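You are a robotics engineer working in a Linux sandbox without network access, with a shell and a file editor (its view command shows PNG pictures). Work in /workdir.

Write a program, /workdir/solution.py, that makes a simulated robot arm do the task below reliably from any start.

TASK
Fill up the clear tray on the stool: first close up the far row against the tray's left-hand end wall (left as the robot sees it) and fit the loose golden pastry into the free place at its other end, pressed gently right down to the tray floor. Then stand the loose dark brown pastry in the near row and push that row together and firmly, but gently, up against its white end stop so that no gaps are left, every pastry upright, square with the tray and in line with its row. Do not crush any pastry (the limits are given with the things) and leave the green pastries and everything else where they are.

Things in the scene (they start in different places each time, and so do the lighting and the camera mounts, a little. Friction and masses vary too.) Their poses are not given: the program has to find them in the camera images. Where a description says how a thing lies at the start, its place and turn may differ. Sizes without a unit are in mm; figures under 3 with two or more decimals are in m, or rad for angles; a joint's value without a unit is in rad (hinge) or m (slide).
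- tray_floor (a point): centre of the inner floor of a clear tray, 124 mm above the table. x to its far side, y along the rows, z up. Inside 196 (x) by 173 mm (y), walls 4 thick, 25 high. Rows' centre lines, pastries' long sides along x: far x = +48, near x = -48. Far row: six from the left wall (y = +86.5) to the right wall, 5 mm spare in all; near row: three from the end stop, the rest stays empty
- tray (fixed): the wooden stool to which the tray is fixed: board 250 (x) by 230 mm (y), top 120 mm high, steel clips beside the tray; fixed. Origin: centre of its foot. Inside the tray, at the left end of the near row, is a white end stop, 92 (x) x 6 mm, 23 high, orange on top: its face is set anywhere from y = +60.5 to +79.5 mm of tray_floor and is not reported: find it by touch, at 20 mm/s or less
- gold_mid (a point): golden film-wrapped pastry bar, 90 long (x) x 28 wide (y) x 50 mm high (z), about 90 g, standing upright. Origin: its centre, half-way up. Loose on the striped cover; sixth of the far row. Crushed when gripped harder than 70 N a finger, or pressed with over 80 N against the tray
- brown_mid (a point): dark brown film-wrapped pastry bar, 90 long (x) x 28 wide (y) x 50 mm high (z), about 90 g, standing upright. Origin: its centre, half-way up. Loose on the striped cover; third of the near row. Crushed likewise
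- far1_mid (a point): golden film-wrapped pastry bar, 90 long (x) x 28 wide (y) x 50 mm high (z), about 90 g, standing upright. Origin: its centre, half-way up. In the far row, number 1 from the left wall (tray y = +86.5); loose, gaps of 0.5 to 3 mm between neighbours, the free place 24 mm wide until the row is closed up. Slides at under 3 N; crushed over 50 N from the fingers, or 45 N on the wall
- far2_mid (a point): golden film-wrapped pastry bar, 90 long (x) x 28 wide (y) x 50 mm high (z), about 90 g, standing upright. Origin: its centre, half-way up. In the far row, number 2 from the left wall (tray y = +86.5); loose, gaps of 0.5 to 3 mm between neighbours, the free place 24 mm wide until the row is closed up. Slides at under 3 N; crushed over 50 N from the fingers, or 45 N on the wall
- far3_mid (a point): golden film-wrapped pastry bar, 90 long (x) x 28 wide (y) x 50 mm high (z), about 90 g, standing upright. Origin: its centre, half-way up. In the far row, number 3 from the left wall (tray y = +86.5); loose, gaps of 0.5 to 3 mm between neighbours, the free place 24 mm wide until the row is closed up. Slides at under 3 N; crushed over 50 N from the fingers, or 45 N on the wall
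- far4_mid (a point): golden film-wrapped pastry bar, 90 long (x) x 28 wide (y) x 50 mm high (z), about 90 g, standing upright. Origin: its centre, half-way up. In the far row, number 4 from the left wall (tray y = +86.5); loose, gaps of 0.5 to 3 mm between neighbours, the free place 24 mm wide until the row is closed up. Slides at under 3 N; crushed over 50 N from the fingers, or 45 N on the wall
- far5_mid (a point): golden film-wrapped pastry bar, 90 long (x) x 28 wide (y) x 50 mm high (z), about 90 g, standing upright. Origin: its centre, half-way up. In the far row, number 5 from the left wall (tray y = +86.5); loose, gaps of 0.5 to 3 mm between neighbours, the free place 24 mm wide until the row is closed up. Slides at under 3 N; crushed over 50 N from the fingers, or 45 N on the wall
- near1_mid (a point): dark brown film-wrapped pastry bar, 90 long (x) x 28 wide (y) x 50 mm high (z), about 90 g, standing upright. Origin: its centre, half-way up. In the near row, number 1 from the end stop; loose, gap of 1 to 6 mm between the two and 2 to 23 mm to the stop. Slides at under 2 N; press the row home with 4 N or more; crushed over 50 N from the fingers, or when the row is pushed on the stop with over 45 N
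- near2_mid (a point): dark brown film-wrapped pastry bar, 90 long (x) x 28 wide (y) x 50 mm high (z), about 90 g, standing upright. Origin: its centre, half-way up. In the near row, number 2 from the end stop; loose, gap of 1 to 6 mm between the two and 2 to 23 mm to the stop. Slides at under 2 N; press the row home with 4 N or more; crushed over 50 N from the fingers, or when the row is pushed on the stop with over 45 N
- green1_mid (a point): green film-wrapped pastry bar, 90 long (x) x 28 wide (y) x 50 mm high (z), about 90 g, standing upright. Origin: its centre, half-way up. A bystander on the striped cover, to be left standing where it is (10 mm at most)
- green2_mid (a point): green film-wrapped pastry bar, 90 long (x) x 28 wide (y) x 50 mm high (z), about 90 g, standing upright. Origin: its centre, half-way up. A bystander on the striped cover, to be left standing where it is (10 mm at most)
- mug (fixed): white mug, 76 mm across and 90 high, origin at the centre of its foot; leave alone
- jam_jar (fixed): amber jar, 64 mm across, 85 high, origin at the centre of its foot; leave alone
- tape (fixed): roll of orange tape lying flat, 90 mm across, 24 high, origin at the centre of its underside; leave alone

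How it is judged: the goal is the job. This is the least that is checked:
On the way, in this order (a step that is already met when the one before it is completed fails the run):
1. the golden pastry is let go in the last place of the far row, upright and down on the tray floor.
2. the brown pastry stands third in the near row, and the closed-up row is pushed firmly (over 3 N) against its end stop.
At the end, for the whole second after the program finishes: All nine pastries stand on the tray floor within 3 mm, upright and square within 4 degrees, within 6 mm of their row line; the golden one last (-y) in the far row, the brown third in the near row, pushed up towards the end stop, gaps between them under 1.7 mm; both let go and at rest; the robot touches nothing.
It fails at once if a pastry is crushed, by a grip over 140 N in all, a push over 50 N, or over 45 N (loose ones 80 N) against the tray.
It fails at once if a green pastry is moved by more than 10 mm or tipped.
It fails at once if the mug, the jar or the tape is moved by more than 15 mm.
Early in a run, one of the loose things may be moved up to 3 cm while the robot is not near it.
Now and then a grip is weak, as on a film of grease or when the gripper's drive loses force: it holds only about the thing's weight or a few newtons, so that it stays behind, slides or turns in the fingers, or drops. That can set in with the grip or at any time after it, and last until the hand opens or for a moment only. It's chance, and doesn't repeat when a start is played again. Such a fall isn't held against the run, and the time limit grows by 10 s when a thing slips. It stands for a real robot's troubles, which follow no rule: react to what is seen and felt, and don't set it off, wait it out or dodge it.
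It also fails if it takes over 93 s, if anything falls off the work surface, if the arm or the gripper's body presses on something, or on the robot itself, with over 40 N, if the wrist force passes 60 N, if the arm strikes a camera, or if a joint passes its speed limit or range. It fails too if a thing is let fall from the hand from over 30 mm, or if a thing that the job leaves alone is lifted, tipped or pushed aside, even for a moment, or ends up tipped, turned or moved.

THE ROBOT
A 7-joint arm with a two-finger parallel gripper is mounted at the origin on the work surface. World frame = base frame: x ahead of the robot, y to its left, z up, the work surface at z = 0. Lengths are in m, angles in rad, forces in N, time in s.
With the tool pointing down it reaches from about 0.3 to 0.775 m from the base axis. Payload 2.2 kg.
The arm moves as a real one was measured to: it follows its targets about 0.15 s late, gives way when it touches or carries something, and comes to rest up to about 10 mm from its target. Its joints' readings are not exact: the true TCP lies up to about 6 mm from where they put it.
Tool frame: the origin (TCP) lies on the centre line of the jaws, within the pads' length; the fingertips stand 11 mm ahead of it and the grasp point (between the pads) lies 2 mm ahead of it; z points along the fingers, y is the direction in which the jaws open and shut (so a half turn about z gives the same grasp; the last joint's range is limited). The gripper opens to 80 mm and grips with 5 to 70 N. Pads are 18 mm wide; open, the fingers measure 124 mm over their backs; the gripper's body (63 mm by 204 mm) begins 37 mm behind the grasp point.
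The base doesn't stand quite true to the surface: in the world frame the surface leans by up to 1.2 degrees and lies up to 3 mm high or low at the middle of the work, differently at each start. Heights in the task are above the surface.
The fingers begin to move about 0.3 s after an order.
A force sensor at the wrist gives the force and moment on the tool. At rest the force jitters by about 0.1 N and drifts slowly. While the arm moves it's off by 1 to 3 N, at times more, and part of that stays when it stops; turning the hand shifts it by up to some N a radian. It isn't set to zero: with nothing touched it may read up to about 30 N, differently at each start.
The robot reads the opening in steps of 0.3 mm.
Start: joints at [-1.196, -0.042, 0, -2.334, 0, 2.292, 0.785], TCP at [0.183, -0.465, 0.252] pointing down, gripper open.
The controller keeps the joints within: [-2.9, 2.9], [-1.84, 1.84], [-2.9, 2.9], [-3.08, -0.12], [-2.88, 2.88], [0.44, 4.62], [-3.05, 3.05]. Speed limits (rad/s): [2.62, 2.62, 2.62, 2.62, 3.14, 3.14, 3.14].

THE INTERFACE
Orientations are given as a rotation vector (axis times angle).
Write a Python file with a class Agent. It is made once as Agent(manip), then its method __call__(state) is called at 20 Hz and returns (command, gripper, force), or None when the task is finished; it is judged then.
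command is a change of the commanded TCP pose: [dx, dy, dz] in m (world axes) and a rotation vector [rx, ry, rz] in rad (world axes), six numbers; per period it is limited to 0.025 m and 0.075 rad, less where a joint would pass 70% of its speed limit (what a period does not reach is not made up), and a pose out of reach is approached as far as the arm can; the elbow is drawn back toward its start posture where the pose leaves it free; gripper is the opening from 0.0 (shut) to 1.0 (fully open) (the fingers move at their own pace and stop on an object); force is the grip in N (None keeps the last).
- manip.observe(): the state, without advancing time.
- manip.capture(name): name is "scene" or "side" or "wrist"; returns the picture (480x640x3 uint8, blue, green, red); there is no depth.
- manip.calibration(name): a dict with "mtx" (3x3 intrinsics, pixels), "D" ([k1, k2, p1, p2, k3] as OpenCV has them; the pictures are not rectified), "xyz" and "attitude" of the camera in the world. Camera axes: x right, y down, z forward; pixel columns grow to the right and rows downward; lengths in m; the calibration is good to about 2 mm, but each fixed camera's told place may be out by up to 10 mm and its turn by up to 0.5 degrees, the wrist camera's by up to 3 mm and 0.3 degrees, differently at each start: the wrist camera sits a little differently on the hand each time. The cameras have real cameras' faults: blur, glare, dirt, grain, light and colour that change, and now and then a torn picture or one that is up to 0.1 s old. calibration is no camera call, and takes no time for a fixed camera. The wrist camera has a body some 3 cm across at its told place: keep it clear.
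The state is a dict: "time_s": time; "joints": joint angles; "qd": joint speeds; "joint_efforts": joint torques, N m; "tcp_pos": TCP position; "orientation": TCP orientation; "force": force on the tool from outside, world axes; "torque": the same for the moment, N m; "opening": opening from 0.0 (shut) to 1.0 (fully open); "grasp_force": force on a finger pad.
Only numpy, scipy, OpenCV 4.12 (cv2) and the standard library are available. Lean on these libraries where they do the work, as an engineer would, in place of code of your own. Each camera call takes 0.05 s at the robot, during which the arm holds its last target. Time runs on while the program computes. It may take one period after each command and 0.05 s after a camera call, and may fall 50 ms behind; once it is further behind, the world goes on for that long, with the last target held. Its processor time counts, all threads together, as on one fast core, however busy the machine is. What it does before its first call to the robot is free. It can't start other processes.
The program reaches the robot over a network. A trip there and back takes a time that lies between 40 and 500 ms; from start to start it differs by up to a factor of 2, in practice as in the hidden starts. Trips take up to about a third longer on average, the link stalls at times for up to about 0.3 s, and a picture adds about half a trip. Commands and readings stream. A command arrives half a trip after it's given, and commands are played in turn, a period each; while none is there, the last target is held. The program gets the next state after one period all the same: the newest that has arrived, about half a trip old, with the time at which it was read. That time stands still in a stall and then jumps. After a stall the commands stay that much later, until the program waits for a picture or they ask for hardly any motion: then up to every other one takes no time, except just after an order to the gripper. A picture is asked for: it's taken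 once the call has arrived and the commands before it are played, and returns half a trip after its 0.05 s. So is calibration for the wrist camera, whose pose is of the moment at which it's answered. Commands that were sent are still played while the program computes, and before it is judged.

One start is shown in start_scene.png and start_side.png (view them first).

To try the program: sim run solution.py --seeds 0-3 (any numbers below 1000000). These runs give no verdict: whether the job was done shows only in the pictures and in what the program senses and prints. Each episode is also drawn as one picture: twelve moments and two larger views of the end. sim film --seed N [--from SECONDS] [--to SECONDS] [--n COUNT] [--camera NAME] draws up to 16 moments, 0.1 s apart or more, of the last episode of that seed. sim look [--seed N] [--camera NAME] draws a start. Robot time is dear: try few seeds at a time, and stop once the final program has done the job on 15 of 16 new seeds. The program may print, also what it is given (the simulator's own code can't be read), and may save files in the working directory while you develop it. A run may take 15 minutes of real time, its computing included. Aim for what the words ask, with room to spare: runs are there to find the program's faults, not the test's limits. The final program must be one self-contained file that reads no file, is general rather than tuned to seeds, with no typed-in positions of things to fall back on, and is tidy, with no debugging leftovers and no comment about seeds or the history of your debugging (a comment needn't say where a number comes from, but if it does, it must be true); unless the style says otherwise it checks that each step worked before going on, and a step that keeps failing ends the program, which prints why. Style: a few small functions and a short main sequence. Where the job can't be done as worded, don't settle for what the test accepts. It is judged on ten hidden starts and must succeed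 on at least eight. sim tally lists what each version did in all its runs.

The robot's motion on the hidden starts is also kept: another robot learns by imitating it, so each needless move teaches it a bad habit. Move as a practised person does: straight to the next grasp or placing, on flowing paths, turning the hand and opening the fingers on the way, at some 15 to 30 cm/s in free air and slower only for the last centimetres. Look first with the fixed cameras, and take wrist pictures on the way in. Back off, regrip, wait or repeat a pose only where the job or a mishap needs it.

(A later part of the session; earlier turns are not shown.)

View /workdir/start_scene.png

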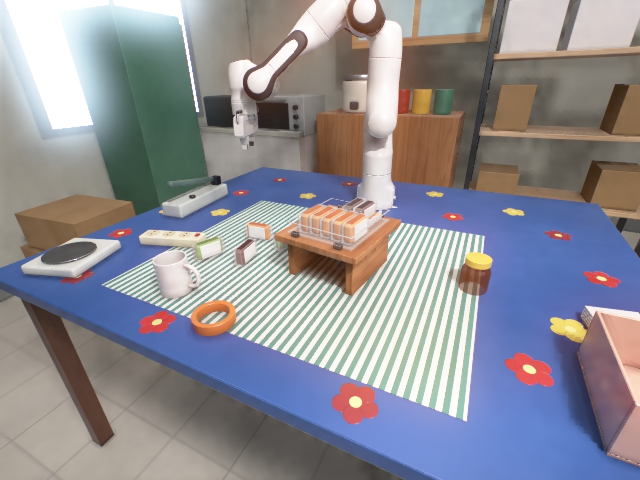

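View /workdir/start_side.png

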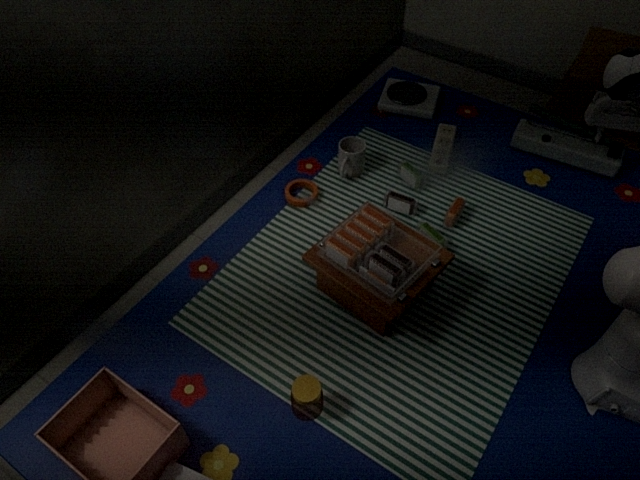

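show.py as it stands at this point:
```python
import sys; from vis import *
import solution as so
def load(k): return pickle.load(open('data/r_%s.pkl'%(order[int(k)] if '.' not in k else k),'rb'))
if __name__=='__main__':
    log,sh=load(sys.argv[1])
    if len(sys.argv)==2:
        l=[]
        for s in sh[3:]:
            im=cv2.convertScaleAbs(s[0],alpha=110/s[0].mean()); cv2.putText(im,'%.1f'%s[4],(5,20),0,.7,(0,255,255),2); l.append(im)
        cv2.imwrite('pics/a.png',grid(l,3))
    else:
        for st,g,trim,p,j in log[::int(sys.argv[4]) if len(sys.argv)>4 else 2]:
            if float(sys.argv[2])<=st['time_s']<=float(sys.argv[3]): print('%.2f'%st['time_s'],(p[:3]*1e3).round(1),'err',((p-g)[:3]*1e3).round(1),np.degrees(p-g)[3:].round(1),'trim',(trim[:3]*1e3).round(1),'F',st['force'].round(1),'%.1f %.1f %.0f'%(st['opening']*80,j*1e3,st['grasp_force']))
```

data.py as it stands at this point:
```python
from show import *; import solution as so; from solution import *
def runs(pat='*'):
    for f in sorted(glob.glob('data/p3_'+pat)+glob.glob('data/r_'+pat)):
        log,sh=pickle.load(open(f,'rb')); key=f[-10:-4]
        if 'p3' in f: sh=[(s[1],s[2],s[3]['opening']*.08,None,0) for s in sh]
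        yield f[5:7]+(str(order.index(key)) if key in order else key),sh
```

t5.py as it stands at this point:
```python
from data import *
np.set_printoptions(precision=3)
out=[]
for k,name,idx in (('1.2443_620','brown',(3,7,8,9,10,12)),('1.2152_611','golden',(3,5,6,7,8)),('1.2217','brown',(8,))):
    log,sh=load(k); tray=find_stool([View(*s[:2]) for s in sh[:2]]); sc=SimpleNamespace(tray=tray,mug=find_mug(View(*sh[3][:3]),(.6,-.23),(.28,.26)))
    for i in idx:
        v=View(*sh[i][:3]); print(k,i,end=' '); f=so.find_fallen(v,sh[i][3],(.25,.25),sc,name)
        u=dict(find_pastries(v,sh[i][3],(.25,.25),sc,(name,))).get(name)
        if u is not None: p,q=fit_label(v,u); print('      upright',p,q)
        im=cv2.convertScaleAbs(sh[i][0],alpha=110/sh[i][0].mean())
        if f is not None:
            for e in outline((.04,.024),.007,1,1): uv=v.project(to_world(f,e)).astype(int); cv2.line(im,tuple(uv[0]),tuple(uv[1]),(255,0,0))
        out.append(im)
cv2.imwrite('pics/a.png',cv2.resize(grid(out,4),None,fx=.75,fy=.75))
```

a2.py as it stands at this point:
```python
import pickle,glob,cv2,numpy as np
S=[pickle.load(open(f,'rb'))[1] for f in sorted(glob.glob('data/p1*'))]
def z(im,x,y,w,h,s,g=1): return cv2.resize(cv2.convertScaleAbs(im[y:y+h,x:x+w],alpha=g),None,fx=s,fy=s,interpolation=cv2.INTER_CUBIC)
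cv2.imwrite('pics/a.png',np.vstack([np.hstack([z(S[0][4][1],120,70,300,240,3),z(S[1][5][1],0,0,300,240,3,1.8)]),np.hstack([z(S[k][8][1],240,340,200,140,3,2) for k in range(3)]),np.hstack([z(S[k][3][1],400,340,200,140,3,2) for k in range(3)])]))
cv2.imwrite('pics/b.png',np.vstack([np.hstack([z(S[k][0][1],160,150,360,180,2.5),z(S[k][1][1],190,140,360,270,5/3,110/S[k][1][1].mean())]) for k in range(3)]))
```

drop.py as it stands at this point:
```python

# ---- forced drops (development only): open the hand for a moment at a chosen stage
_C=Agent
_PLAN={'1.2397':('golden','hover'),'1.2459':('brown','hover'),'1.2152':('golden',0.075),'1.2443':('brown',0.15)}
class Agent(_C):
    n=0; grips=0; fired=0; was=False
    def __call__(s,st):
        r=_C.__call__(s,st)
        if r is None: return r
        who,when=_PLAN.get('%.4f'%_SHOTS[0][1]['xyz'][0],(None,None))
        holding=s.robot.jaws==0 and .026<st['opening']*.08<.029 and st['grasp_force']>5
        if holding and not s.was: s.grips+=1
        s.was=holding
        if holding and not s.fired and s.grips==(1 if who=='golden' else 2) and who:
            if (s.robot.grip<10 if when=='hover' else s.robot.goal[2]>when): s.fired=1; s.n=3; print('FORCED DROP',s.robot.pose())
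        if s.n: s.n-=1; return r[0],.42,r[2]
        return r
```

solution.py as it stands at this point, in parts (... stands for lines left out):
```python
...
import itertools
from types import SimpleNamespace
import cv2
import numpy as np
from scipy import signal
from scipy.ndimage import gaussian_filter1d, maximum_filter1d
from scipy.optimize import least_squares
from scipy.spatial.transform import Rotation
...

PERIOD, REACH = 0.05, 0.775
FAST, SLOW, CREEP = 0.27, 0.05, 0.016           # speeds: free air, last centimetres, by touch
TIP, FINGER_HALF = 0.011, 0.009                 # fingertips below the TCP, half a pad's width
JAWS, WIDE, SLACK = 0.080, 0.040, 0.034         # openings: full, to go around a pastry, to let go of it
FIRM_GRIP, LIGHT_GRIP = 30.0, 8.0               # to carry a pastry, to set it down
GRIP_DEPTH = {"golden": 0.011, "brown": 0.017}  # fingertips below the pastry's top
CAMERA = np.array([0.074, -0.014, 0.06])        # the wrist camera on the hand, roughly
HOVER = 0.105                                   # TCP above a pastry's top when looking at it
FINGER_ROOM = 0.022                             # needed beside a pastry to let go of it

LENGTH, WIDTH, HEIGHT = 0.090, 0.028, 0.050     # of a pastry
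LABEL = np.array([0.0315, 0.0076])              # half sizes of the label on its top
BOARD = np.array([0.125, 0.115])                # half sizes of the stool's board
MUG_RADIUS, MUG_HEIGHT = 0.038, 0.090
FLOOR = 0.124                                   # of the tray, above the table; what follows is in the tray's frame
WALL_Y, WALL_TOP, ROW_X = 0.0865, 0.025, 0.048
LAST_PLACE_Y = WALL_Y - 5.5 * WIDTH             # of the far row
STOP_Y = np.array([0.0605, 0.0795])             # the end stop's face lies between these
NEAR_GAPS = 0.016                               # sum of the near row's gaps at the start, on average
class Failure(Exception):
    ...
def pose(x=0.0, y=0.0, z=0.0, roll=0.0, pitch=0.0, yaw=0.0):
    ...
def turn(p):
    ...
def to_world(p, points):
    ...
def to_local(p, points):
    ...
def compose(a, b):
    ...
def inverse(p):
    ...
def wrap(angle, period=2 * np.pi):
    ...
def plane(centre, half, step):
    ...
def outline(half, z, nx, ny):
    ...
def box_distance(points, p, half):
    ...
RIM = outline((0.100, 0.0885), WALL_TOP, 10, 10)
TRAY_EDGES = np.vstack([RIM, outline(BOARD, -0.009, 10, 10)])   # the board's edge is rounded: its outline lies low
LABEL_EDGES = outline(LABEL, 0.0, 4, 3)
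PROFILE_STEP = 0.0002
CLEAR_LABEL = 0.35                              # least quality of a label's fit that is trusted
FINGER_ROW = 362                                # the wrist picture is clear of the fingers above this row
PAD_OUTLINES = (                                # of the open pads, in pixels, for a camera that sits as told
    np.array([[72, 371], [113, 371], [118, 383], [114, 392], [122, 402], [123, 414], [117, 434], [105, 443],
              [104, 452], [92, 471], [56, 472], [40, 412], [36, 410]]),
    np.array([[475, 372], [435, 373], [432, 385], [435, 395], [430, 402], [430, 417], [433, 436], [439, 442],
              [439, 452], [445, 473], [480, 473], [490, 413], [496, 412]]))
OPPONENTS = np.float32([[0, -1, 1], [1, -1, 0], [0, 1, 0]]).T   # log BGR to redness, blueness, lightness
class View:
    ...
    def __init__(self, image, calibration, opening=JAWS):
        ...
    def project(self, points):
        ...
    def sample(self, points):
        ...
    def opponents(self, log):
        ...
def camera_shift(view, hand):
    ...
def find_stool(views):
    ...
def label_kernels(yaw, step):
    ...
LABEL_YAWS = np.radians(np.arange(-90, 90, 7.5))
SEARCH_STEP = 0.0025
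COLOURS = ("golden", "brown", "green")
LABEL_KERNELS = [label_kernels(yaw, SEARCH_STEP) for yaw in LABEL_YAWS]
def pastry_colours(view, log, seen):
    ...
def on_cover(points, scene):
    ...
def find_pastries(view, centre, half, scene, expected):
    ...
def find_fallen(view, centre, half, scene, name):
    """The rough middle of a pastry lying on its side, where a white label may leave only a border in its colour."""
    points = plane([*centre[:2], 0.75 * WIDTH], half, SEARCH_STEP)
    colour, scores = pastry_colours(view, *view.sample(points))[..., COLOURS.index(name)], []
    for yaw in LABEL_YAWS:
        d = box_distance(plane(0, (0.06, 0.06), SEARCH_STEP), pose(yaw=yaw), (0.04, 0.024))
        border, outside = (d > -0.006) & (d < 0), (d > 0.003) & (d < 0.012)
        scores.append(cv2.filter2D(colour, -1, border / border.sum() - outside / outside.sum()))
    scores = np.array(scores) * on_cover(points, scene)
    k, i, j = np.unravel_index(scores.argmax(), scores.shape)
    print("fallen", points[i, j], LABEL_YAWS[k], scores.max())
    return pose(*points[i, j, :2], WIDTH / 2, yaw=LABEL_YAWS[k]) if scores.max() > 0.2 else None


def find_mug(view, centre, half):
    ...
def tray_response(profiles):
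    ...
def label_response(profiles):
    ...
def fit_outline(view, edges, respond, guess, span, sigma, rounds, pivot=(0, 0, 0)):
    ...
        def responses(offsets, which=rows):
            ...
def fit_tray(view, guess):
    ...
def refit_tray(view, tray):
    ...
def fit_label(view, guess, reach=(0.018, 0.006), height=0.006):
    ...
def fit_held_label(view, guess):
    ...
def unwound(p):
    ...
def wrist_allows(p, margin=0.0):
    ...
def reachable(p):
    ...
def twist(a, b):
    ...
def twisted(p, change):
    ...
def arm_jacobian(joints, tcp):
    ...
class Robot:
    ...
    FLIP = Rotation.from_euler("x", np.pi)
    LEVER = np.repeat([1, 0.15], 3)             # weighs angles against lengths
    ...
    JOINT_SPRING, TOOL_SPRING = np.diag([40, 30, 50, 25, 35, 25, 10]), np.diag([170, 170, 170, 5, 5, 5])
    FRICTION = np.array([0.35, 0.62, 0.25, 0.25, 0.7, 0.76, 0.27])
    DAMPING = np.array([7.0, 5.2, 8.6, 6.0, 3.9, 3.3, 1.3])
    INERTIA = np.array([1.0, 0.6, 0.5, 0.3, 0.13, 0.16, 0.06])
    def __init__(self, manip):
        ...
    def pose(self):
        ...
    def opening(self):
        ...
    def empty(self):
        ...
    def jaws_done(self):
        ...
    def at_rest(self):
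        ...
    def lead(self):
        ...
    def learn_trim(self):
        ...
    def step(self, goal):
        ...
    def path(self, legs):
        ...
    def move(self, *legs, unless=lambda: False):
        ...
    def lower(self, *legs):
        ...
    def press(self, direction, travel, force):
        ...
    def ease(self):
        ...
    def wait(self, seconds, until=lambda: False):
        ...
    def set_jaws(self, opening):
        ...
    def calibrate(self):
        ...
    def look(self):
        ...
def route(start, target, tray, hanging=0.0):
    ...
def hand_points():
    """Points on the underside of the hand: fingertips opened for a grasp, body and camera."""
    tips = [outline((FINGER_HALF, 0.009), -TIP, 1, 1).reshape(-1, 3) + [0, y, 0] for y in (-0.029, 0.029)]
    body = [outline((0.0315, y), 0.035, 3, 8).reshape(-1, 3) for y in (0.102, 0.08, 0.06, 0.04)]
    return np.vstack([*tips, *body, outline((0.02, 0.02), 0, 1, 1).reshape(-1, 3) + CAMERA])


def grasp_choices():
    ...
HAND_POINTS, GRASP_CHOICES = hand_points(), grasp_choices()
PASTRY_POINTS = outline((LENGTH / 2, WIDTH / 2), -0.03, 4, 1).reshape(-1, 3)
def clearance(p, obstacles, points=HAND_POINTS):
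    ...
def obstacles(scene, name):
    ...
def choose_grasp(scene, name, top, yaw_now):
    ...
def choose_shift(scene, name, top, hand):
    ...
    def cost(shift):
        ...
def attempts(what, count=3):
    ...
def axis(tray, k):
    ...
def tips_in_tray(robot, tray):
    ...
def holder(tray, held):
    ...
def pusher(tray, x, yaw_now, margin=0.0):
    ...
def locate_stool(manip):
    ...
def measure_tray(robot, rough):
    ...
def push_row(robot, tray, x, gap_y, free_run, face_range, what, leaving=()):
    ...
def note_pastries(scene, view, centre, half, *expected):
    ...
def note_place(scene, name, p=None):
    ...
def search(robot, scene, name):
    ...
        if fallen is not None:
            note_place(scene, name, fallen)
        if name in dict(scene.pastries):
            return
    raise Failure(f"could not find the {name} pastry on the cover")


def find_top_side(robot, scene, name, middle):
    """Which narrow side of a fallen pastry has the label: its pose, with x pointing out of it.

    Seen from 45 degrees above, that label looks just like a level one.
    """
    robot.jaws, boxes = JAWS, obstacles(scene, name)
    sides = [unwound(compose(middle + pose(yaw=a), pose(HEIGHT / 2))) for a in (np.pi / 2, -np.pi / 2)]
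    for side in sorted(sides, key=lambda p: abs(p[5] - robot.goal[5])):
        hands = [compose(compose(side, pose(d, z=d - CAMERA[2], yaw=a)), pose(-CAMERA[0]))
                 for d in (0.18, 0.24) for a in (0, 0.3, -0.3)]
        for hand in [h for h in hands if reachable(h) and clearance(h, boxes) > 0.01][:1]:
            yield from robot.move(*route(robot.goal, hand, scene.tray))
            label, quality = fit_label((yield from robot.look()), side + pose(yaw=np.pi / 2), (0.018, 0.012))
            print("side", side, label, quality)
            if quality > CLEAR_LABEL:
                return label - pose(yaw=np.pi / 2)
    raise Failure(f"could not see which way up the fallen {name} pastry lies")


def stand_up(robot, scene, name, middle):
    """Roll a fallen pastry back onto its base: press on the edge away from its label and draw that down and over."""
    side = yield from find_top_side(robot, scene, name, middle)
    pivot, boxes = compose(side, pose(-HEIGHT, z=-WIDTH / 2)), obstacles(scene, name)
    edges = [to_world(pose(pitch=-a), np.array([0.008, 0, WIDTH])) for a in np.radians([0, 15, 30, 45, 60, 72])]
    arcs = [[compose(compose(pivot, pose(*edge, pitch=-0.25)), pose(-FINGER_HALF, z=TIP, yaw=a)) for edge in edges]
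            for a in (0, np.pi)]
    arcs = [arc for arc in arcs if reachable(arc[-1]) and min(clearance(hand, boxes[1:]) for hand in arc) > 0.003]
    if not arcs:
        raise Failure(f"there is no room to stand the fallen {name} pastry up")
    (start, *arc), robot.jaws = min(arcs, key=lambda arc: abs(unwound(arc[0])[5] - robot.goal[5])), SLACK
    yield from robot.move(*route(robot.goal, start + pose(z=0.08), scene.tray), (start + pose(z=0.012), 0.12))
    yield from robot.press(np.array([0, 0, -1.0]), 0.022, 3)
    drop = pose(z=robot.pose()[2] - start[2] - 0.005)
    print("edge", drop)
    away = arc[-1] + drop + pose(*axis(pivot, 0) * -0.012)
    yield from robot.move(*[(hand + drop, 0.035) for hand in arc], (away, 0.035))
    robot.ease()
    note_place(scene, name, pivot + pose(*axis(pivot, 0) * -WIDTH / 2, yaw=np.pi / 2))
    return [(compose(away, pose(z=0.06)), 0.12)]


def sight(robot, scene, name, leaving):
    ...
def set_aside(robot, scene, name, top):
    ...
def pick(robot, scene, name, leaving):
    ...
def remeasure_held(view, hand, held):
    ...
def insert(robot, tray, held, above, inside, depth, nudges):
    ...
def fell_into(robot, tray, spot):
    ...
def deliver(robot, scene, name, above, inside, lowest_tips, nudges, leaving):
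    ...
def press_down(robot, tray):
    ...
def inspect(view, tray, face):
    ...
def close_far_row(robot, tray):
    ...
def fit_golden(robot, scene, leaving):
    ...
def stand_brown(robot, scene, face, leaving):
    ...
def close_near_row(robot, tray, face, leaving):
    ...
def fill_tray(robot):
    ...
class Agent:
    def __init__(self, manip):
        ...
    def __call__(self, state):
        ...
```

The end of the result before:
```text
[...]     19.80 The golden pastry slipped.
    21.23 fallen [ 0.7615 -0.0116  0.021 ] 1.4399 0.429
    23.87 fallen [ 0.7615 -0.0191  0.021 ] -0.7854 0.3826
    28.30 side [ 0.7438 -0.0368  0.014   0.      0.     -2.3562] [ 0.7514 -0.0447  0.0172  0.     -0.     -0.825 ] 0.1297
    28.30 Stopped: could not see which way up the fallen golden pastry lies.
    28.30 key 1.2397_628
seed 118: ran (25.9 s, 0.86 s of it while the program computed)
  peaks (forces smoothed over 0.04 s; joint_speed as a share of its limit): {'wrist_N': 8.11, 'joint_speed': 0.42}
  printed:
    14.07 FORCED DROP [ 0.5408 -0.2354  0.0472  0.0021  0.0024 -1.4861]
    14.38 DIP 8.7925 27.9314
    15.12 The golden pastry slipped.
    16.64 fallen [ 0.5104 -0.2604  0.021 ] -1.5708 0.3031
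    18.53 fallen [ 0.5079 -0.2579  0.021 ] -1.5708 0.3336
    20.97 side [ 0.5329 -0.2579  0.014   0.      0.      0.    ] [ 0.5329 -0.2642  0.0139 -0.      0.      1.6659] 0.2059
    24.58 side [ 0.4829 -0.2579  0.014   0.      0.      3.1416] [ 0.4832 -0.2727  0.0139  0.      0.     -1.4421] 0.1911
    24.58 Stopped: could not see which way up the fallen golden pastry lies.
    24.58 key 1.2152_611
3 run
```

```bash
cd /workdir && python3 - <<'E'
from show import *
l=[]
for k,idx in (('1.2397_628',(-3,-2,-1)),('1.2152_611',(-3,-2,-1))):
    log,sh=load(k); print(len(sh))
    for i in idx:
        s=sh[i]; im=cv2.convertScaleAbs(s[0],alpha=110/s[0].mean()); cv2.putText(im,k+' %.1f'%s[4],(5,20),0,.7,(0,255,255),2); l.append(im)
cv2.imwrite('pics/a.png',grid(l,3))
E
```

View /workdir/pics/a.png

```text
11
10
```

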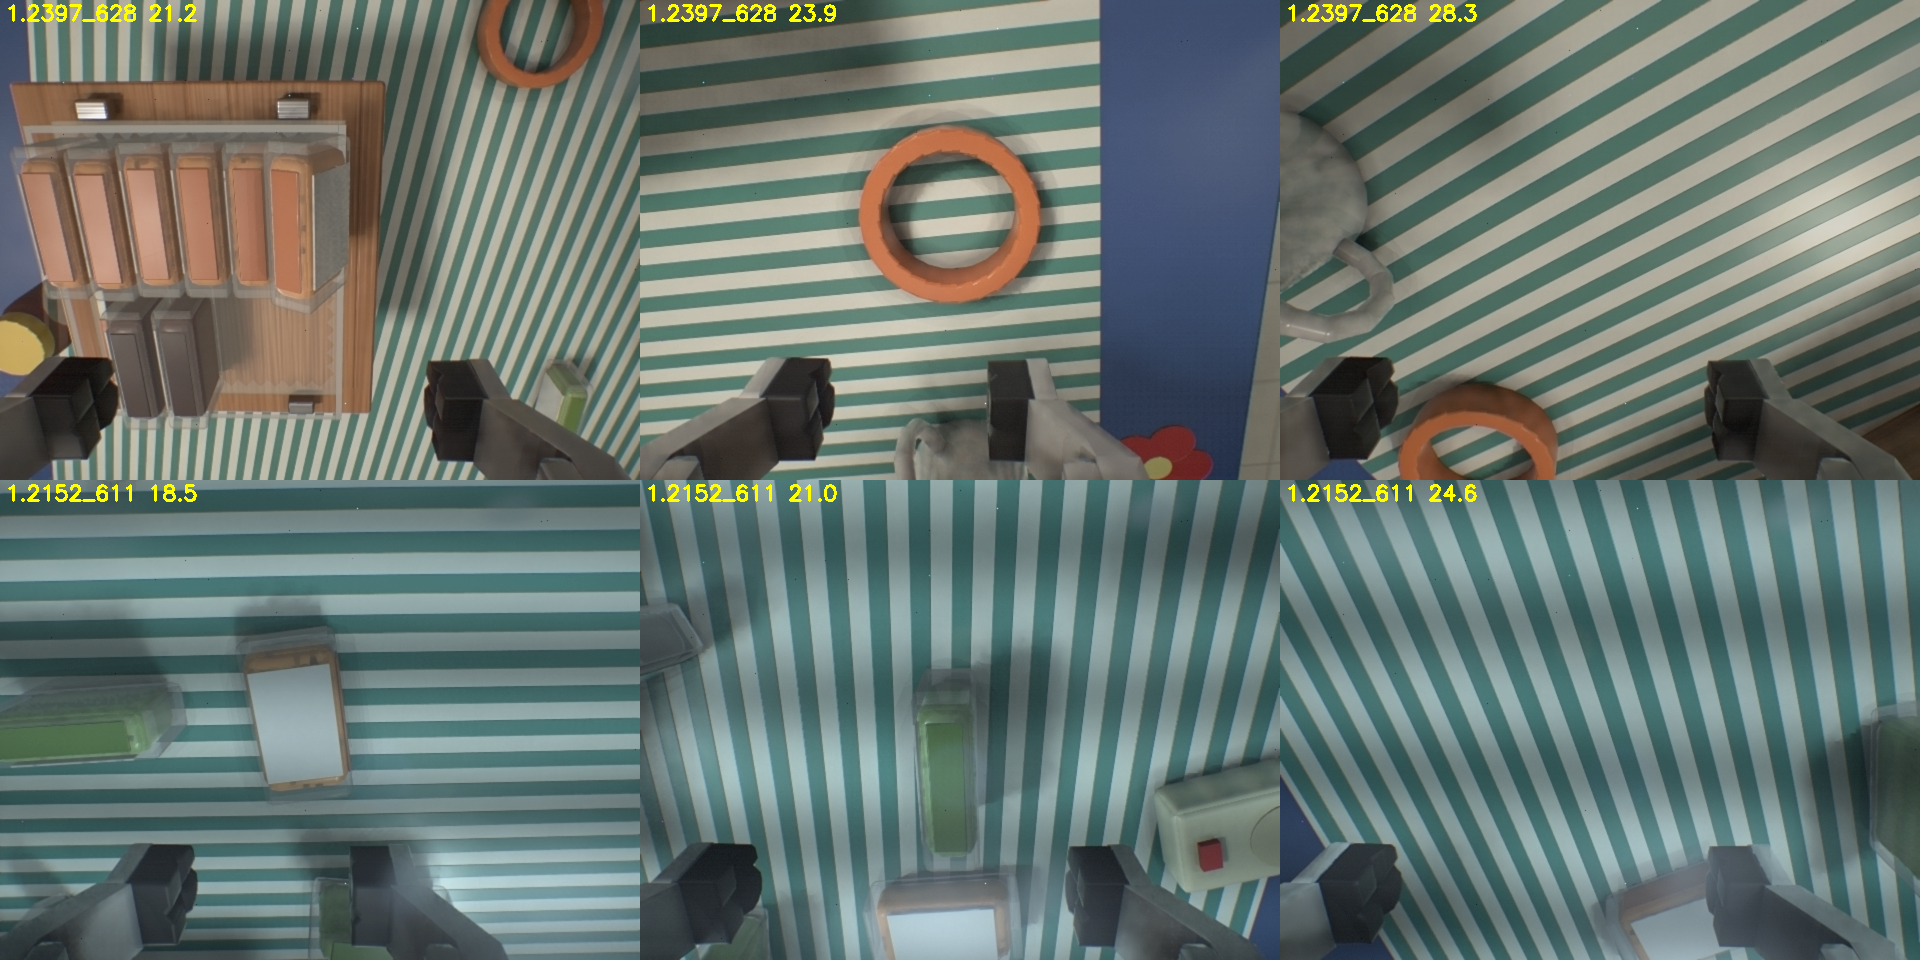

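```bash
cd /workdir && cat > ed.py <<'E'
s=open('solution.py').read()
def rep(a,b):
    global s
    assert s.count(a)==1,a
    s=s.replace(a,b)
rep("np.array([0.074, -0.014, 0.06]) ","np.array([0.072, -0.014, 0.082])")
rep("outline((0.02, 0.02), 0, 1, 1).reshape(-1, 3) + CAMERA","outline((0.02, 0.02), -0.022, 1, 1).reshape(-1, 3) + CAMERA")
rep('''        hands = [compose(compose(side, pose(d, z=d - CAMERA[2], yaw=a)), pose(-CAMERA[0]))
                 for d in (0.18, 0.24) for a in (0, 0.3, -0.3)]
''','''        hands = [compose(compose(side, pose(d, z=d, pitch=0.3)), inverse(pose(*CAMERA, yaw=a)))
                 for d in (0.15, 0.22) for a in (0, 0.3, -0.3)]
''')
rep('''    for yaw in LABEL_YAWS:
        d = box_distance(plane(0, (0.06, 0.06), SEARCH_STEP), pose(yaw=yaw), (0.04, 0.024))
        border, outside = (d > -0.006) & (d < 0), (d > 0.003) & (d < 0.012)
        scores.append(cv2.filter2D(colour, -1, border / border.sum() - outside / outside.sum()))
''','''    for yaw in LABEL_YAWS:
        patch = to_local(pose(yaw=yaw), plane(0, (0.06, 0.06), SEARCH_STEP))
        d, waist = box_distance(patch, pose(), (0.04, 0.024)), abs(patch[..., 0]) < 0.02
        border, outside = (d > -0.006) & (d < 0), (d > 0.003) & (d < 0.012)
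        whole, middle = (cv2.filter2D(colour, -1, a / a.sum() - b / b.sum())
                         for a, b in ((border, outside), (border & waist, outside & waist)))
        scores.append(np.minimum(whole, 3 * middle))    # the roll of tape has no colour along such a waist
''')
open('solution.py','w').write(s)
E
python3 ed.py; sed -i "s/(('1.2443_620','brown'.*/(('1.2397_628','golden',(-3,-2)),('1.2152_611','golden',(-4,-3))):/" t5.py; python3 t5.py
cat > drop.py <<'E'

# ---- forced drops (development only): open the hand for a moment at a chosen stage
_C=Agent
_PLAN={'1.2397':('golden',.19),'1.2459':('brown',.17),'1.2152':('golden',0.075),'1.2443':('brown',0.15),'1.2277':('golden',.12),'1.2343':('brown',.1)}
class Agent(_C):
    n=0; fired=0
    def __call__(s,st):
        r=_C.__call__(s,st)
        if r is None: return r
        who,when=_PLAN.get('%.4f'%_SHOTS[0][1]['xyz'][0],(None,None))
        if s.robot.grip<10: s.placed=True
        holding=s.robot.jaws==0 and .026<st['opening']*.08<.029 and st['grasp_force']>20
        if holding and not s.fired and who==('brown' if hasattr(s,'placed') else 'golden') and s.robot.goal[2]>when:
            s.fired=1; s.n=3; print('FORCED DROP',s.robot.pose())
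        if s.n: s.n-=1; return r[0],.42,r[2]
        return r
E
cat solution.py tail.py drop.py > dev.py; sim run dev.py --seeds 113,118,111 | grep -v drawn | cut -c1-200
```

```text
1.2397_628 -3 fallen [ 0.762 -0.012  0.021] 1.4398966328953218 0.4304904
1.2397_628 -2 fallen [ 0.764 -0.023  0.021] -0.5235987755982988 0.38510928
1.2152_611 -4 fallen [ 0.509 -0.261  0.021] -1.5707963267948966 0.31616586
1.2152_611 -3 fallen [ 0.509 -0.258  0.021] -1.5707963267948966 0.34604394
seed 113: ran (47.58 s, 0.73 s of it while the program computed)
  peaks (forces smoothed over 0.04 s; joint_speed as a share of its limit): {'wrist_N': 10.85, 'joint_speed': 0.43}
  printed:
    17.56 FORCED DROP [ 0.5855  0.181   0.2468  0.0111 -0.0056  0.0641]
    46.12 Seen at most 0.6 degrees askew and 5.5 mm out of line; widest near gap 0.5 mm.
    46.12 The tray is filled.
    46.12 key 1.2443_620
seed 118: ran (26.92 s, 0.9 s of it while the program computed)
  peaks (forces smoothed over 0.04 s; joint_speed as a share of its limit): {'wrist_N': 8.6, 'joint_speed': 0.57}
  printed:
    14.10 FORCED DROP [ 0.5407 -0.2351  0.0465  0.0021  0.0024 -1.4845]
    14.40 DIP 8.6875 27.9314
    15.15 The golden pastry slipped.
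    16.67 fallen [ 0.5024 -0.2585  0.021 ] -1.5708 0.3022
    18.60 fallen [ 0.5024 -0.256   0.021 ] -1.4399 0.3421
    21.65 side [ 0.5272 -0.2527  0.014   0.      0.      0.1309] [ 0.5442 -0.2544  0.0312  0.      0.      1.6774] 0.3259
    25.61 side [ 0.4776 -0.2592  0.014   0.      0.      3.2725] [ 0.4682 -0.2602  0.0213 -0.      0.     -1.4517] 0.344
    25.61 Stopped: could not see which way up the fallen golden pastry lies.
    25.61 key 1.2152_611
seed 111: ran (49.36 s, 1.13 s of it while the program computed)
  peaks (forces smoothed over 0.04 s; joint_speed as a share of its limit): {'wrist_N': 10.69, 'joint_speed': 0.46}
  printed:
    15.52 FORCED DROP [ 0.3714 -0.234   0.0779  0.0067  0.0004 -0.0242]
    15.87 DIP 0.0 29.12
    16.57 The golden pastry slipped.
    18.01 fallen [ 0.3357 -0.2327  0.021 ] 0.0 0.4082
    47.88 Seen at most 0.3 degrees askew and 3.5 mm out of line; widest near gap 0.4 mm.
    47.88 The tray is filled.
    47.88 key 1.2277_697
3 run
```

```bash
cd /workdir && cat > t6.py <<'E'
from data import *
log,sh=load(sys.argv[1]); l=[]
for s in sh:
    if abs(s[3][4]-.3)>.08: continue
    v=View(*s[:3]); cam=v.xyz; d=cam[2]-.014; yaw=s[3][5]
    side=pose(*(cam[:2]-d*np.array([np.cos(yaw),np.sin(yaw)])),.014,yaw=yaw+np.pi/2)
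    p,q=fit_label(v,side,(.018,.012)); print(s[4],p*1e3,q)
    Z=3; im=cv2.resize(cv2.convertScaleAbs(s[0],alpha=140/s[0].mean()),None,fx=Z,fy=Z,interpolation=cv2.INTER_CUBIC)
    for e in LABEL_EDGES:
        for u in ((v.project(to_world(p,e))+.5)*Z-.5).round().astype(int): cv2.circle(im,tuple(u),2,(0,255,0),-1)
    c=v.project(side[:3])*Z; l.append(cv2.getRectSubPix(im,(800,600),(float(c[0]),float(c[1]+80))))
cv2.imwrite('pics/a.png',grid(l,2))
E
python3 t6.py 1.2152_611; python3 - <<'E'
from data import *
log,sh=load('1.2397_628'); s=sh[-2]; v=View(*s[:3]); P=plane([.764,-.023,.021],(.06,.06),.005); c=so.pastry_colours(v,*v.sample(P))[...,0]
for r in c: print(''.join('%d'%min(9,x*10) if x>0.05 else '.' for x in r))
E
```

View /workdir/pics/a.png

```text
21.65 [ 544.06 -254.37   30.98    0.      0.   1671.98] 0.32303122111729216
25.6083 [  481.12  -318.48    13.45    -0.       0.   -1609.32] 0.0736837727682931
.........................
.........................
.........................
.........................
.........................
...........09999994......
..........99999999997....
........39999946999999...
........9999971...19999..
.......999996.0.....999..
......39999..........999.
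......99997..........299.
......9999............998
......9999............999
......9999............999
......9999............999
......99990...........998
......99997..........999.
......599990.........999.
.......99999........999..
........999998....8999...
.........999999999999....
..........6999999999.....
............199995.......
.........................
```

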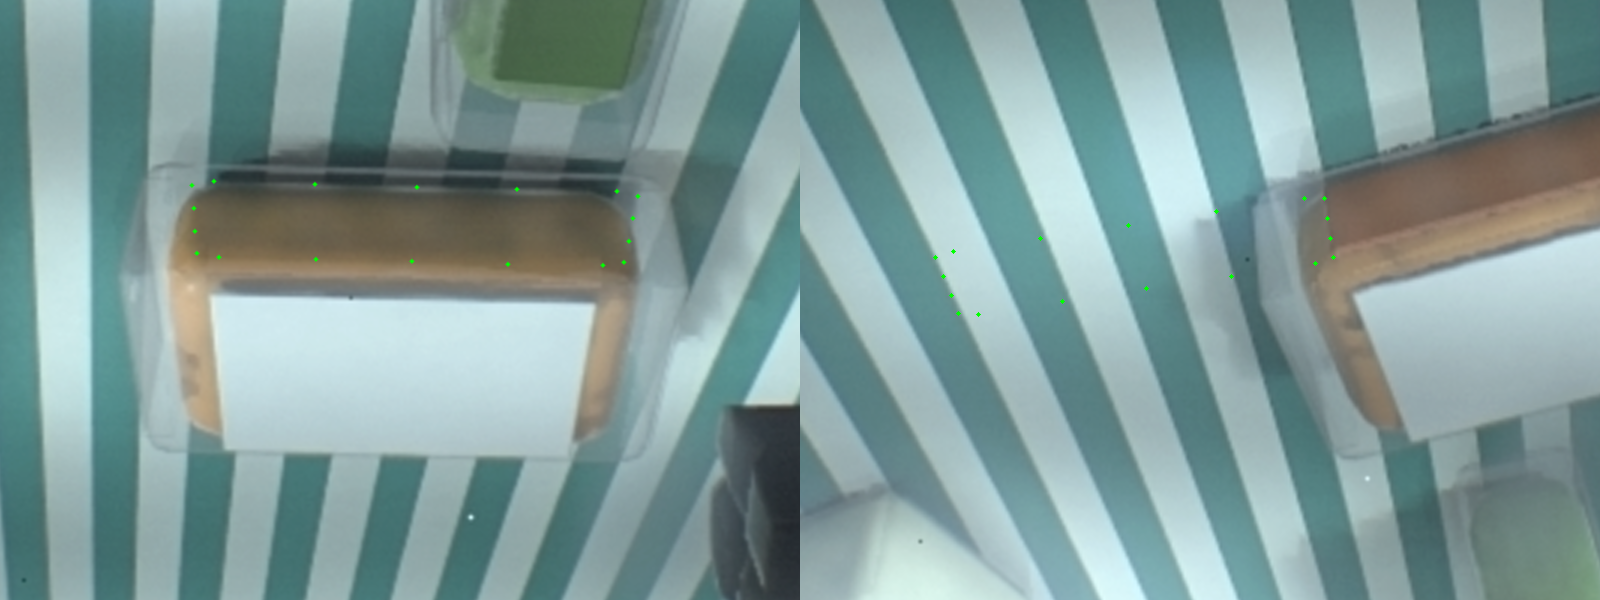

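```bash
cd /workdir && cat > ed.py <<'E'
s=open('solution.py').read()
def rep(a,b):
    global s
    assert s.count(a)==1,a
    s=s.replace(a,b)
a=s.index('    colour, scores = pastry_colours('); b=s.index('    k, i, j = np.unravel_index(scores.argmax(), scores.shape)')
s=s[:a]+'''    free, scores = on_cover(points, scene), []
    colour = pastry_colours(view, *view.sample(points))[..., COLOURS.index(name)]
    colour *= box_distance(points, scene.tray, BOARD) > 0.02
    for yaw in LABEL_YAWS:
        d = box_distance(plane(0, (0.07, 0.07), SEARCH_STEP), pose(yaw=yaw), (0.04, 0.024))
        border, outside = (d > -0.006) & (d < 0), (d > 0.004) & (d < 0.03)
        scores.append(cv2.filter2D(colour, -1, (border - 0.7 * outside) / border.sum()))
    scores = np.array(scores) * free
'''+s[b:]
rep('''    free, scores = on_cover(points, scene), []
    colour = pastry_colours(view, *view.sample(points))[..., COLOURS.index(name)]
''','''    colour, scores = pastry_colours(view, *view.sample(points))[..., COLOURS.index(name)], []
''')
rep("np.array(scores) * free","np.array(scores) * on_cover(points, scene)")
a=s.index('def find_top_side'); b=s.index('def stand_up')
s=s[:a]+'''def find_top_side(robot, scene, name, middle):
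    """The middle of a fallen pastry, with x pointing to its label.

    Seen from 45 degrees above, that label looks just like a level one; the base is longer, and so seems nearer.
    """
    robot.jaws, boxes, seen = JAWS, obstacles(scene, name), []
    sides = [unwound(middle + pose(yaw=a)) for a in (np.pi / 2, -np.pi / 2)]
    for side in sorted(sides, key=lambda p: abs(p[5] - robot.goal[5])):
        face = compose(side, pose(HEIGHT / 2))
        hands = [compose(compose(face, pose(d, z=d, pitch=0.3)), inverse(pose(*CAMERA, yaw=a)))
                 for d in (0.15, 0.22) for a in (0, 0.3, -0.3)]
        for hand in [h for h in hands if reachable(h) and clearance(h, boxes) > 0.01][:1]:
            yield from robot.move(*route(robot.goal, hand, scene.tray))
            label, quality = fit_label((yield from robot.look()), face + pose(yaw=np.pi / 2), (0.018, 0.012))
            print("side", face, label, quality)
            seen.append((quality - 10 * abs(label[2] - face[2]), pose(*middle[:3], yaw=label[5] - np.pi / 2)))
        if seen and seen[-1][0] > CLEAR_LABEL:
            break
    score, side = max(seen, key=lambda look: look[0], default=(0, None))
    if score < 0.22:
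        raise Failure(f"could not see which way up the fallen {name} pastry lies")
    return side


'''+s[b:]
rep("compose(side, pose(-HEIGHT, z=-WIDTH / 2))","compose(side, pose(-HEIGHT / 2, z=-WIDTH / 2))")
open('solution.py','w').write(s)
E
python3 ed.py; sed -i "s/(-4,-3))):/(-4,-3)),('1.2277_697','golden',(6,))):/" t5.py; python3 t5.py; cat solution.py tail.py drop.py | sed 's/if s.robot.grip<10: s.placed=True/if s.robot.grip<10 and st["opening"]>.4: s.placed=True/' > dev.py; sim run dev.py --seeds 113,118,112 | grep -v drawn | cut -c1-200
```

```text
1.2397_628 -3 fallen [ 0.764 -0.015  0.021] -1.4398966328953218 0.37477267
1.2397_628 -2 fallen [ 0.769 -0.028  0.021] -0.1308996938995747 0.037230894
1.2152_611 -4 fallen [ 0.504 -0.259  0.021] -1.5707963267948966 0.31387952
1.2152_611 -3 fallen [ 0.504 -0.256  0.021] -1.5707963267948966 0.3384904
1.2277_697 6 fallen [ 0.337 -0.231  0.021] 0.0 0.39262938
      upright [ 0.352 -0.239  0.053  0.     0.     0.027] 0.29859886850629536
seed 113: ran (68.25 s, 1.34 s of it while the program computed)
  peaks (forces smoothed over 0.04 s; joint_speed as a share of its limit): {'wrist_N': 18.26, 'joint_speed': 0.52}
  printed:
    27.34 FORCED DROP [ 0.4806 -0.3741  0.1165  0.0013  0.0163  0.0906]
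    27.69 DIP 0.0 29.4171
    28.39 The brown pastry slipped.
    30.13 fallen [ 0.459  -0.3151  0.021 ] 0.1309 0.1268
    35.33 fallen [ 0.4565 -0.3101  0.021 ] 0.1309 0.2102
    37.96 side [ 0.4533 -0.2853  0.014   0.      0.      1.7017] [ 0.4565 -0.2667  0.0333  0.      0.     -3.0107] 0.354
    42.05 side [ 0.4598 -0.3349  0.014   0.      0.     -1.4399] [ 0.4576 -0.3323  0.0161  0.      0.      0.0969] 0.4442
    44.75 edge [0.     0.     0.0021 0.     0.     0.    ]
    66.72 Seen at most 0.8 degrees askew and 3.0 mm out of line; widest near gap 0.3 mm.
    66.72 The tray is filled.
    66.72 key 1.2443_620
seed 118: ran (26.86 s, 0.82 s of it while the program computed)
  peaks (forces smoothed over 0.04 s; joint_speed as a share of its limit): {'wrist_N': 8.59, 'joint_speed': 0.56}
  printed:
    14.10 FORCED DROP [ 0.5408 -0.2351  0.0466  0.0021  0.0026 -1.4903]
    14.40 DIP 8.7274 27.9314
    15.15 The golden pastry slipped.
    16.67 fallen [ 0.5048 -0.2613  0.021 ] -1.5708 0.3072
    18.56 fallen [ 0.5048 -0.2563  0.021 ] -1.5708 0.3204
    21.58 side [ 0.5298 -0.2563  0.014   0.      0.     -0.    ] [ 0.5464 -0.2583  0.032   0.     -0.      1.6531] 0.2812
    25.54 side [ 0.4798 -0.2563  0.014   0.      0.      3.1416] [ 0.4707 -0.2576  0.0207 -0.     -0.     -1.4692] 0.3161
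    25.54 Stopped: there is no room to stand the fallen golden pastry up.
    25.54 key 1.2152_611
seed 112: ran (36.06 s, 1.52 s of it while the program computed)
  peaks (forces smoothed over 0.04 s; joint_speed as a share of its limit): {'wrist_N': 10.21, 'joint_speed': 0.3}
  printed:
    25.75 FORCED DROP [ 0.5268 -0.3147  0.0594  0.0013  0.0042  0.1441]
    26.05 DIP 12.0984 27.9314
    26.80 The brown pastry slipped.
    28.52 fallen [0.7338 0.0041 0.021 ] 0.0 0.0
    30.36 fallen [ 0.4138 -0.4309  0.021 ] 1.4399 -0.2439
    31.74 fallen [ 0.6263 -0.4584  0.021 ] -1.5708 -0.0
    32.69 fallen [ 0.6263 -0.4584  0.021 ] -1.5708 -0.0
    33.64 fallen [ 0.6263 -0.4584  0.021 ] -1.5708 -0.0
    34.59 fallen [ 0.6263 -0.4584  0.021 ] -1.5708 -0.0
    34.59 Stopped: could not make out the brown pastry.
    34.59 key 1.2343_524
3 run
```

```bash
cd /workdir && python3 - <<'E'
from data import *
l=[];m=[]
for k,idx in (('1.2343_524',(8,9,10)),('1.2443_620',(8,9,10))):
    log,sh=load(k); print(len(sh))
    for i in idx:
        s=sh[i]; im=cv2.convertScaleAbs(s[0],alpha=110/s[0].mean()); cv2.putText(im,k+' %.1f'%s[4],(5,20),0,.7,(0,255,255),2); l.append(im)
        v=View(*s[:3]); c=so.pastry_colours(v,v.log,np.ones((480,640),bool)); l.append(np.uint8(c[...,[1,2,0]]*255))
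cv2.imwrite('pics/a.png',cv2.resize(grid(l,4),None,fx=.75,fy=.75))
E
```

View /workdir/pics/a.png

```text
14
16
```

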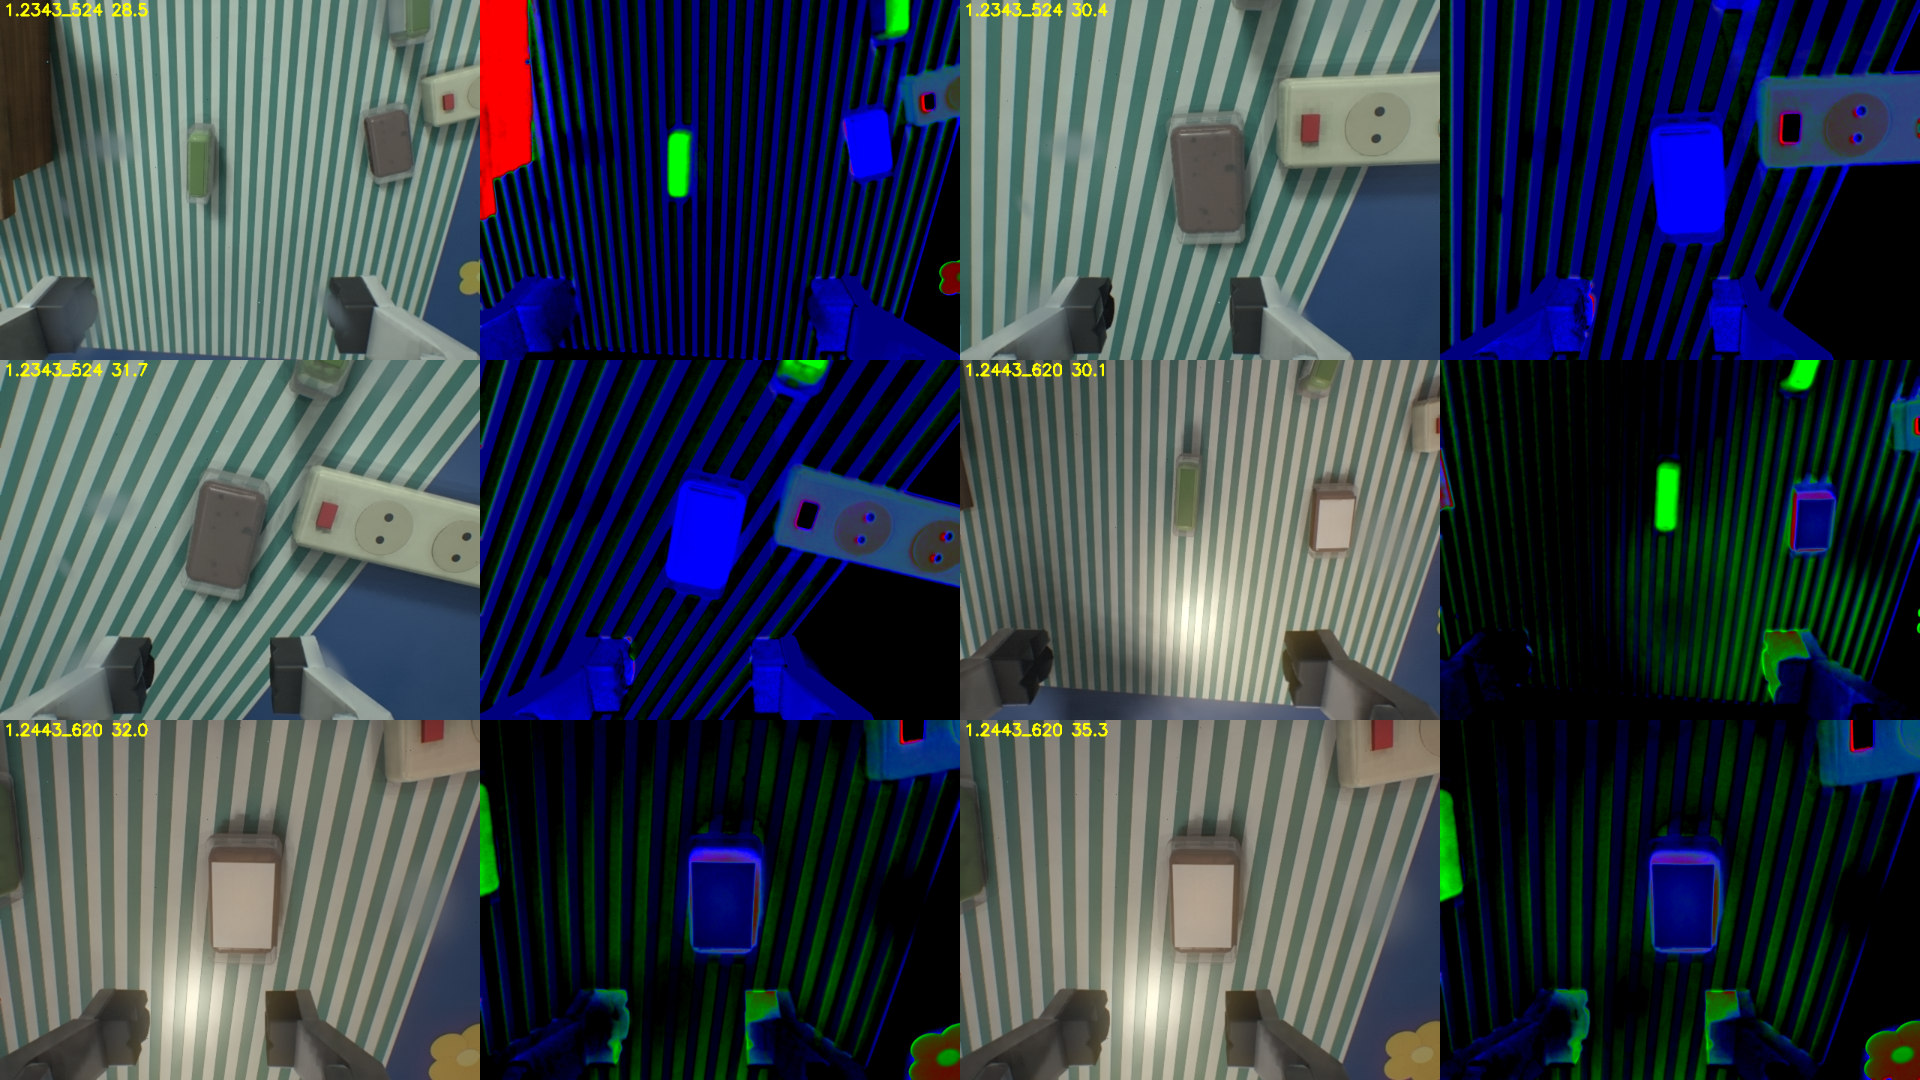

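```bash
cd /workdir && cat > ed.py <<'E'
s=open('solution.py').read()
def rep(a,b):
    global s
    assert s.count(a)==1,a
    s=s.replace(a,b)
rep("(border - 0.7 * outside) / border.sum()","border / border.sum() - alone * outside / outside.sum()")
rep('''    for yaw in LABEL_YAWS:
        d = box''','''    alone = 4.5 if name == "golden" else 1      # the larger roll of tape has much the golden pastry's colour
    for yaw in LABEL_YAWS:
        d = box''')
open('solution.py','w').write(s)
E
python3 ed.py; sed -i "s/(('1.2397_628'.*/(('1.2343_524','brown',(8,9,10)),('1.2443_620','brown',(8,9,10)),('1.2152_611','golden',(6,7))):/" t5.py; python3 t5.py; sed -i 's/if s.robot.grip<10: s.placed=True/if s.robot.grip<10 and st["opening"]>.4: s.placed=True/' drop.py;  cat solution.py tail.py drop.py  > dev.py; sim run dev.py --seeds 112,115,116 | grep -v drawn | cut -c1-200
```

```text
1.2343_524 8 fallen [ 0.521 -0.351  0.021] 0.2617993877991494 0.7160176
      upright [ 0.524 -0.331  0.056 -0.     0.     0.31 ] 0.21739978449685232
1.2343_524 9 fallen [ 0.522 -0.345  0.021] 0.2617993877991494 0.6541824
      upright [ 0.532 -0.356  0.047  0.    -0.     0.389] 0.19299561636788504
1.2343_524 10 fallen [ 0.522 -0.345  0.021] 0.2617993877991494 0.6423995
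      upright [ 0.531 -0.355  0.047 -0.    -0.     0.417] 0.22255105631692068
1.2443_620 8 fallen [ 0.459 -0.316  0.021] 0.1308996938995747 0.45401844
      upright [ 0.457 -0.294  0.05   0.    -0.     0.102] 0.22777458599635533
1.2443_620 9 fallen [ 0.455 -0.308  0.021] 0.1308996938995747 0.45013687
      upright [ 0.456 -0.295  0.037 -0.    -0.     0.106] 0.3882467746734619
1.2443_620 10 fallen [ 0.456 -0.308  0.021] 0.1308996938995747 0.4223552
      upright [ 0.457 -0.297  0.04  -0.    -0.     0.12 ] 0.32308660234723774
1.2152_611 6 fallen [ 0.503 -0.259  0.021] -1.5707963267948966 0.31327197
1.2152_611 7 fallen [ 0.503 -0.256  0.021] -1.5707963267948966 0.3141968
seed 112: ran (70.51 s, 1.48 s of it while the program computed)
  peaks (forces smoothed over 0.04 s; joint_speed as a share of its limit): {'wrist_N': 10.72, 'joint_speed': 0.47}
  printed:
    14.33 DIP 5.3393 27.9314
    15.08 The golden pastry slipped.
    29.42 FORCED DROP [ 0.5275 -0.3146  0.0544  0.0007  0.0009  0.1392]
    29.72 DIP 12.1247 27.9314
    30.47 The brown pastry slipped.
    32.18 fallen [ 0.524  -0.3517  0.021 ] 0.2618 0.6997
    34.06 fallen [ 0.5215 -0.3492  0.021 ] 0.2618 0.6379
    36.81 side [ 0.5151 -0.3251  0.014   0.      0.      1.8326] [ 0.5126 -0.3144  0.0277 -0.     -0.     -2.8441] 0.3021
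    41.12 side [ 0.528  -0.3734  0.014   0.      0.     -1.309 ] [ 0.5268 -0.3721  0.0165  0.      0.      0.2912] 0.4452
    43.83 edge [0.     0.     0.0017 0.     0.     0.    ]
    51.14 DIP 9.4903 27.6343
    51.94 The brown pastry slipped.
    69.03 Seen at most 0.8 degrees askew and 3.7 mm out of line; widest near gap -0.2 mm.
    69.03 The tray is filled.
    69.03 key 1.2343_524
seed 115: ran (67.23 s, 1.35 s of it while the program computed)
  peaks (forces smoothed over 0.04 s; joint_speed as a share of its limit): {'wrist_N': 11.89, 'joint_speed': 0.43}
  printed:
    26.54 FORCED DROP [ 0.5411 -0.1319  0.128  -0.0087  0.0092 -0.4491]
    26.84 DIP 10.3153 27.9314
    27.59 The brown pastry slipped.
    28.96 fallen [ 0.5475 -0.1419  0.021 ] -0.3927 0.5185
    35.49 fallen [ 0.5425 -0.1394  0.021 ] -0.3927 0.5363
    38.14 side [ 0.552  -0.1163  0.014   0.      0.      1.1781] [ 0.5591 -0.1036  0.0328 -0.     -0.      2.7289] 0.3111
    42.36 side [ 0.5329 -0.1625  0.014   0.      0.     -1.9635] [ 0.5341 -0.1593  0.015  -0.      0.     -0.3958] 0.5297
    45.11 edge [0.     0.     0.0024 0.     0.     0.    ]
    65.70 Seen at most 1.0 degrees askew and 2.0 mm out of line; widest near gap 0.4 mm.
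    65.70 The tray is filled.
    65.70 key 1.2459_518
seed 116: ran (53.68 s, 1.13 s of it while the program computed)
  peaks (forces smoothed over 0.04 s; joint_speed as a share of its limit): {'wrist_N': 12.54, 'joint_speed': 0.3}
  printed:
    15.35 FORCED DROP [ 0.5223 -0.0381  0.1479 -0.0103 -0.0012 -1.297 ]
    15.70 DIP 0.0 29.7143
    16.40 The golden pastry slipped.
    17.77 fallen [ 0.5483 -0.0966  0.021 ] -1.309 0.4724
    34.10 DIP 16.9015 27.6343
    34.90 The brown pastry slipped.
    52.22 Seen at most 1.3 degrees askew and 3.3 mm out of line; widest near gap 0.2 mm.
    52.22 The tray is filled.
    52.22 key 1.2397_628
3 run
```

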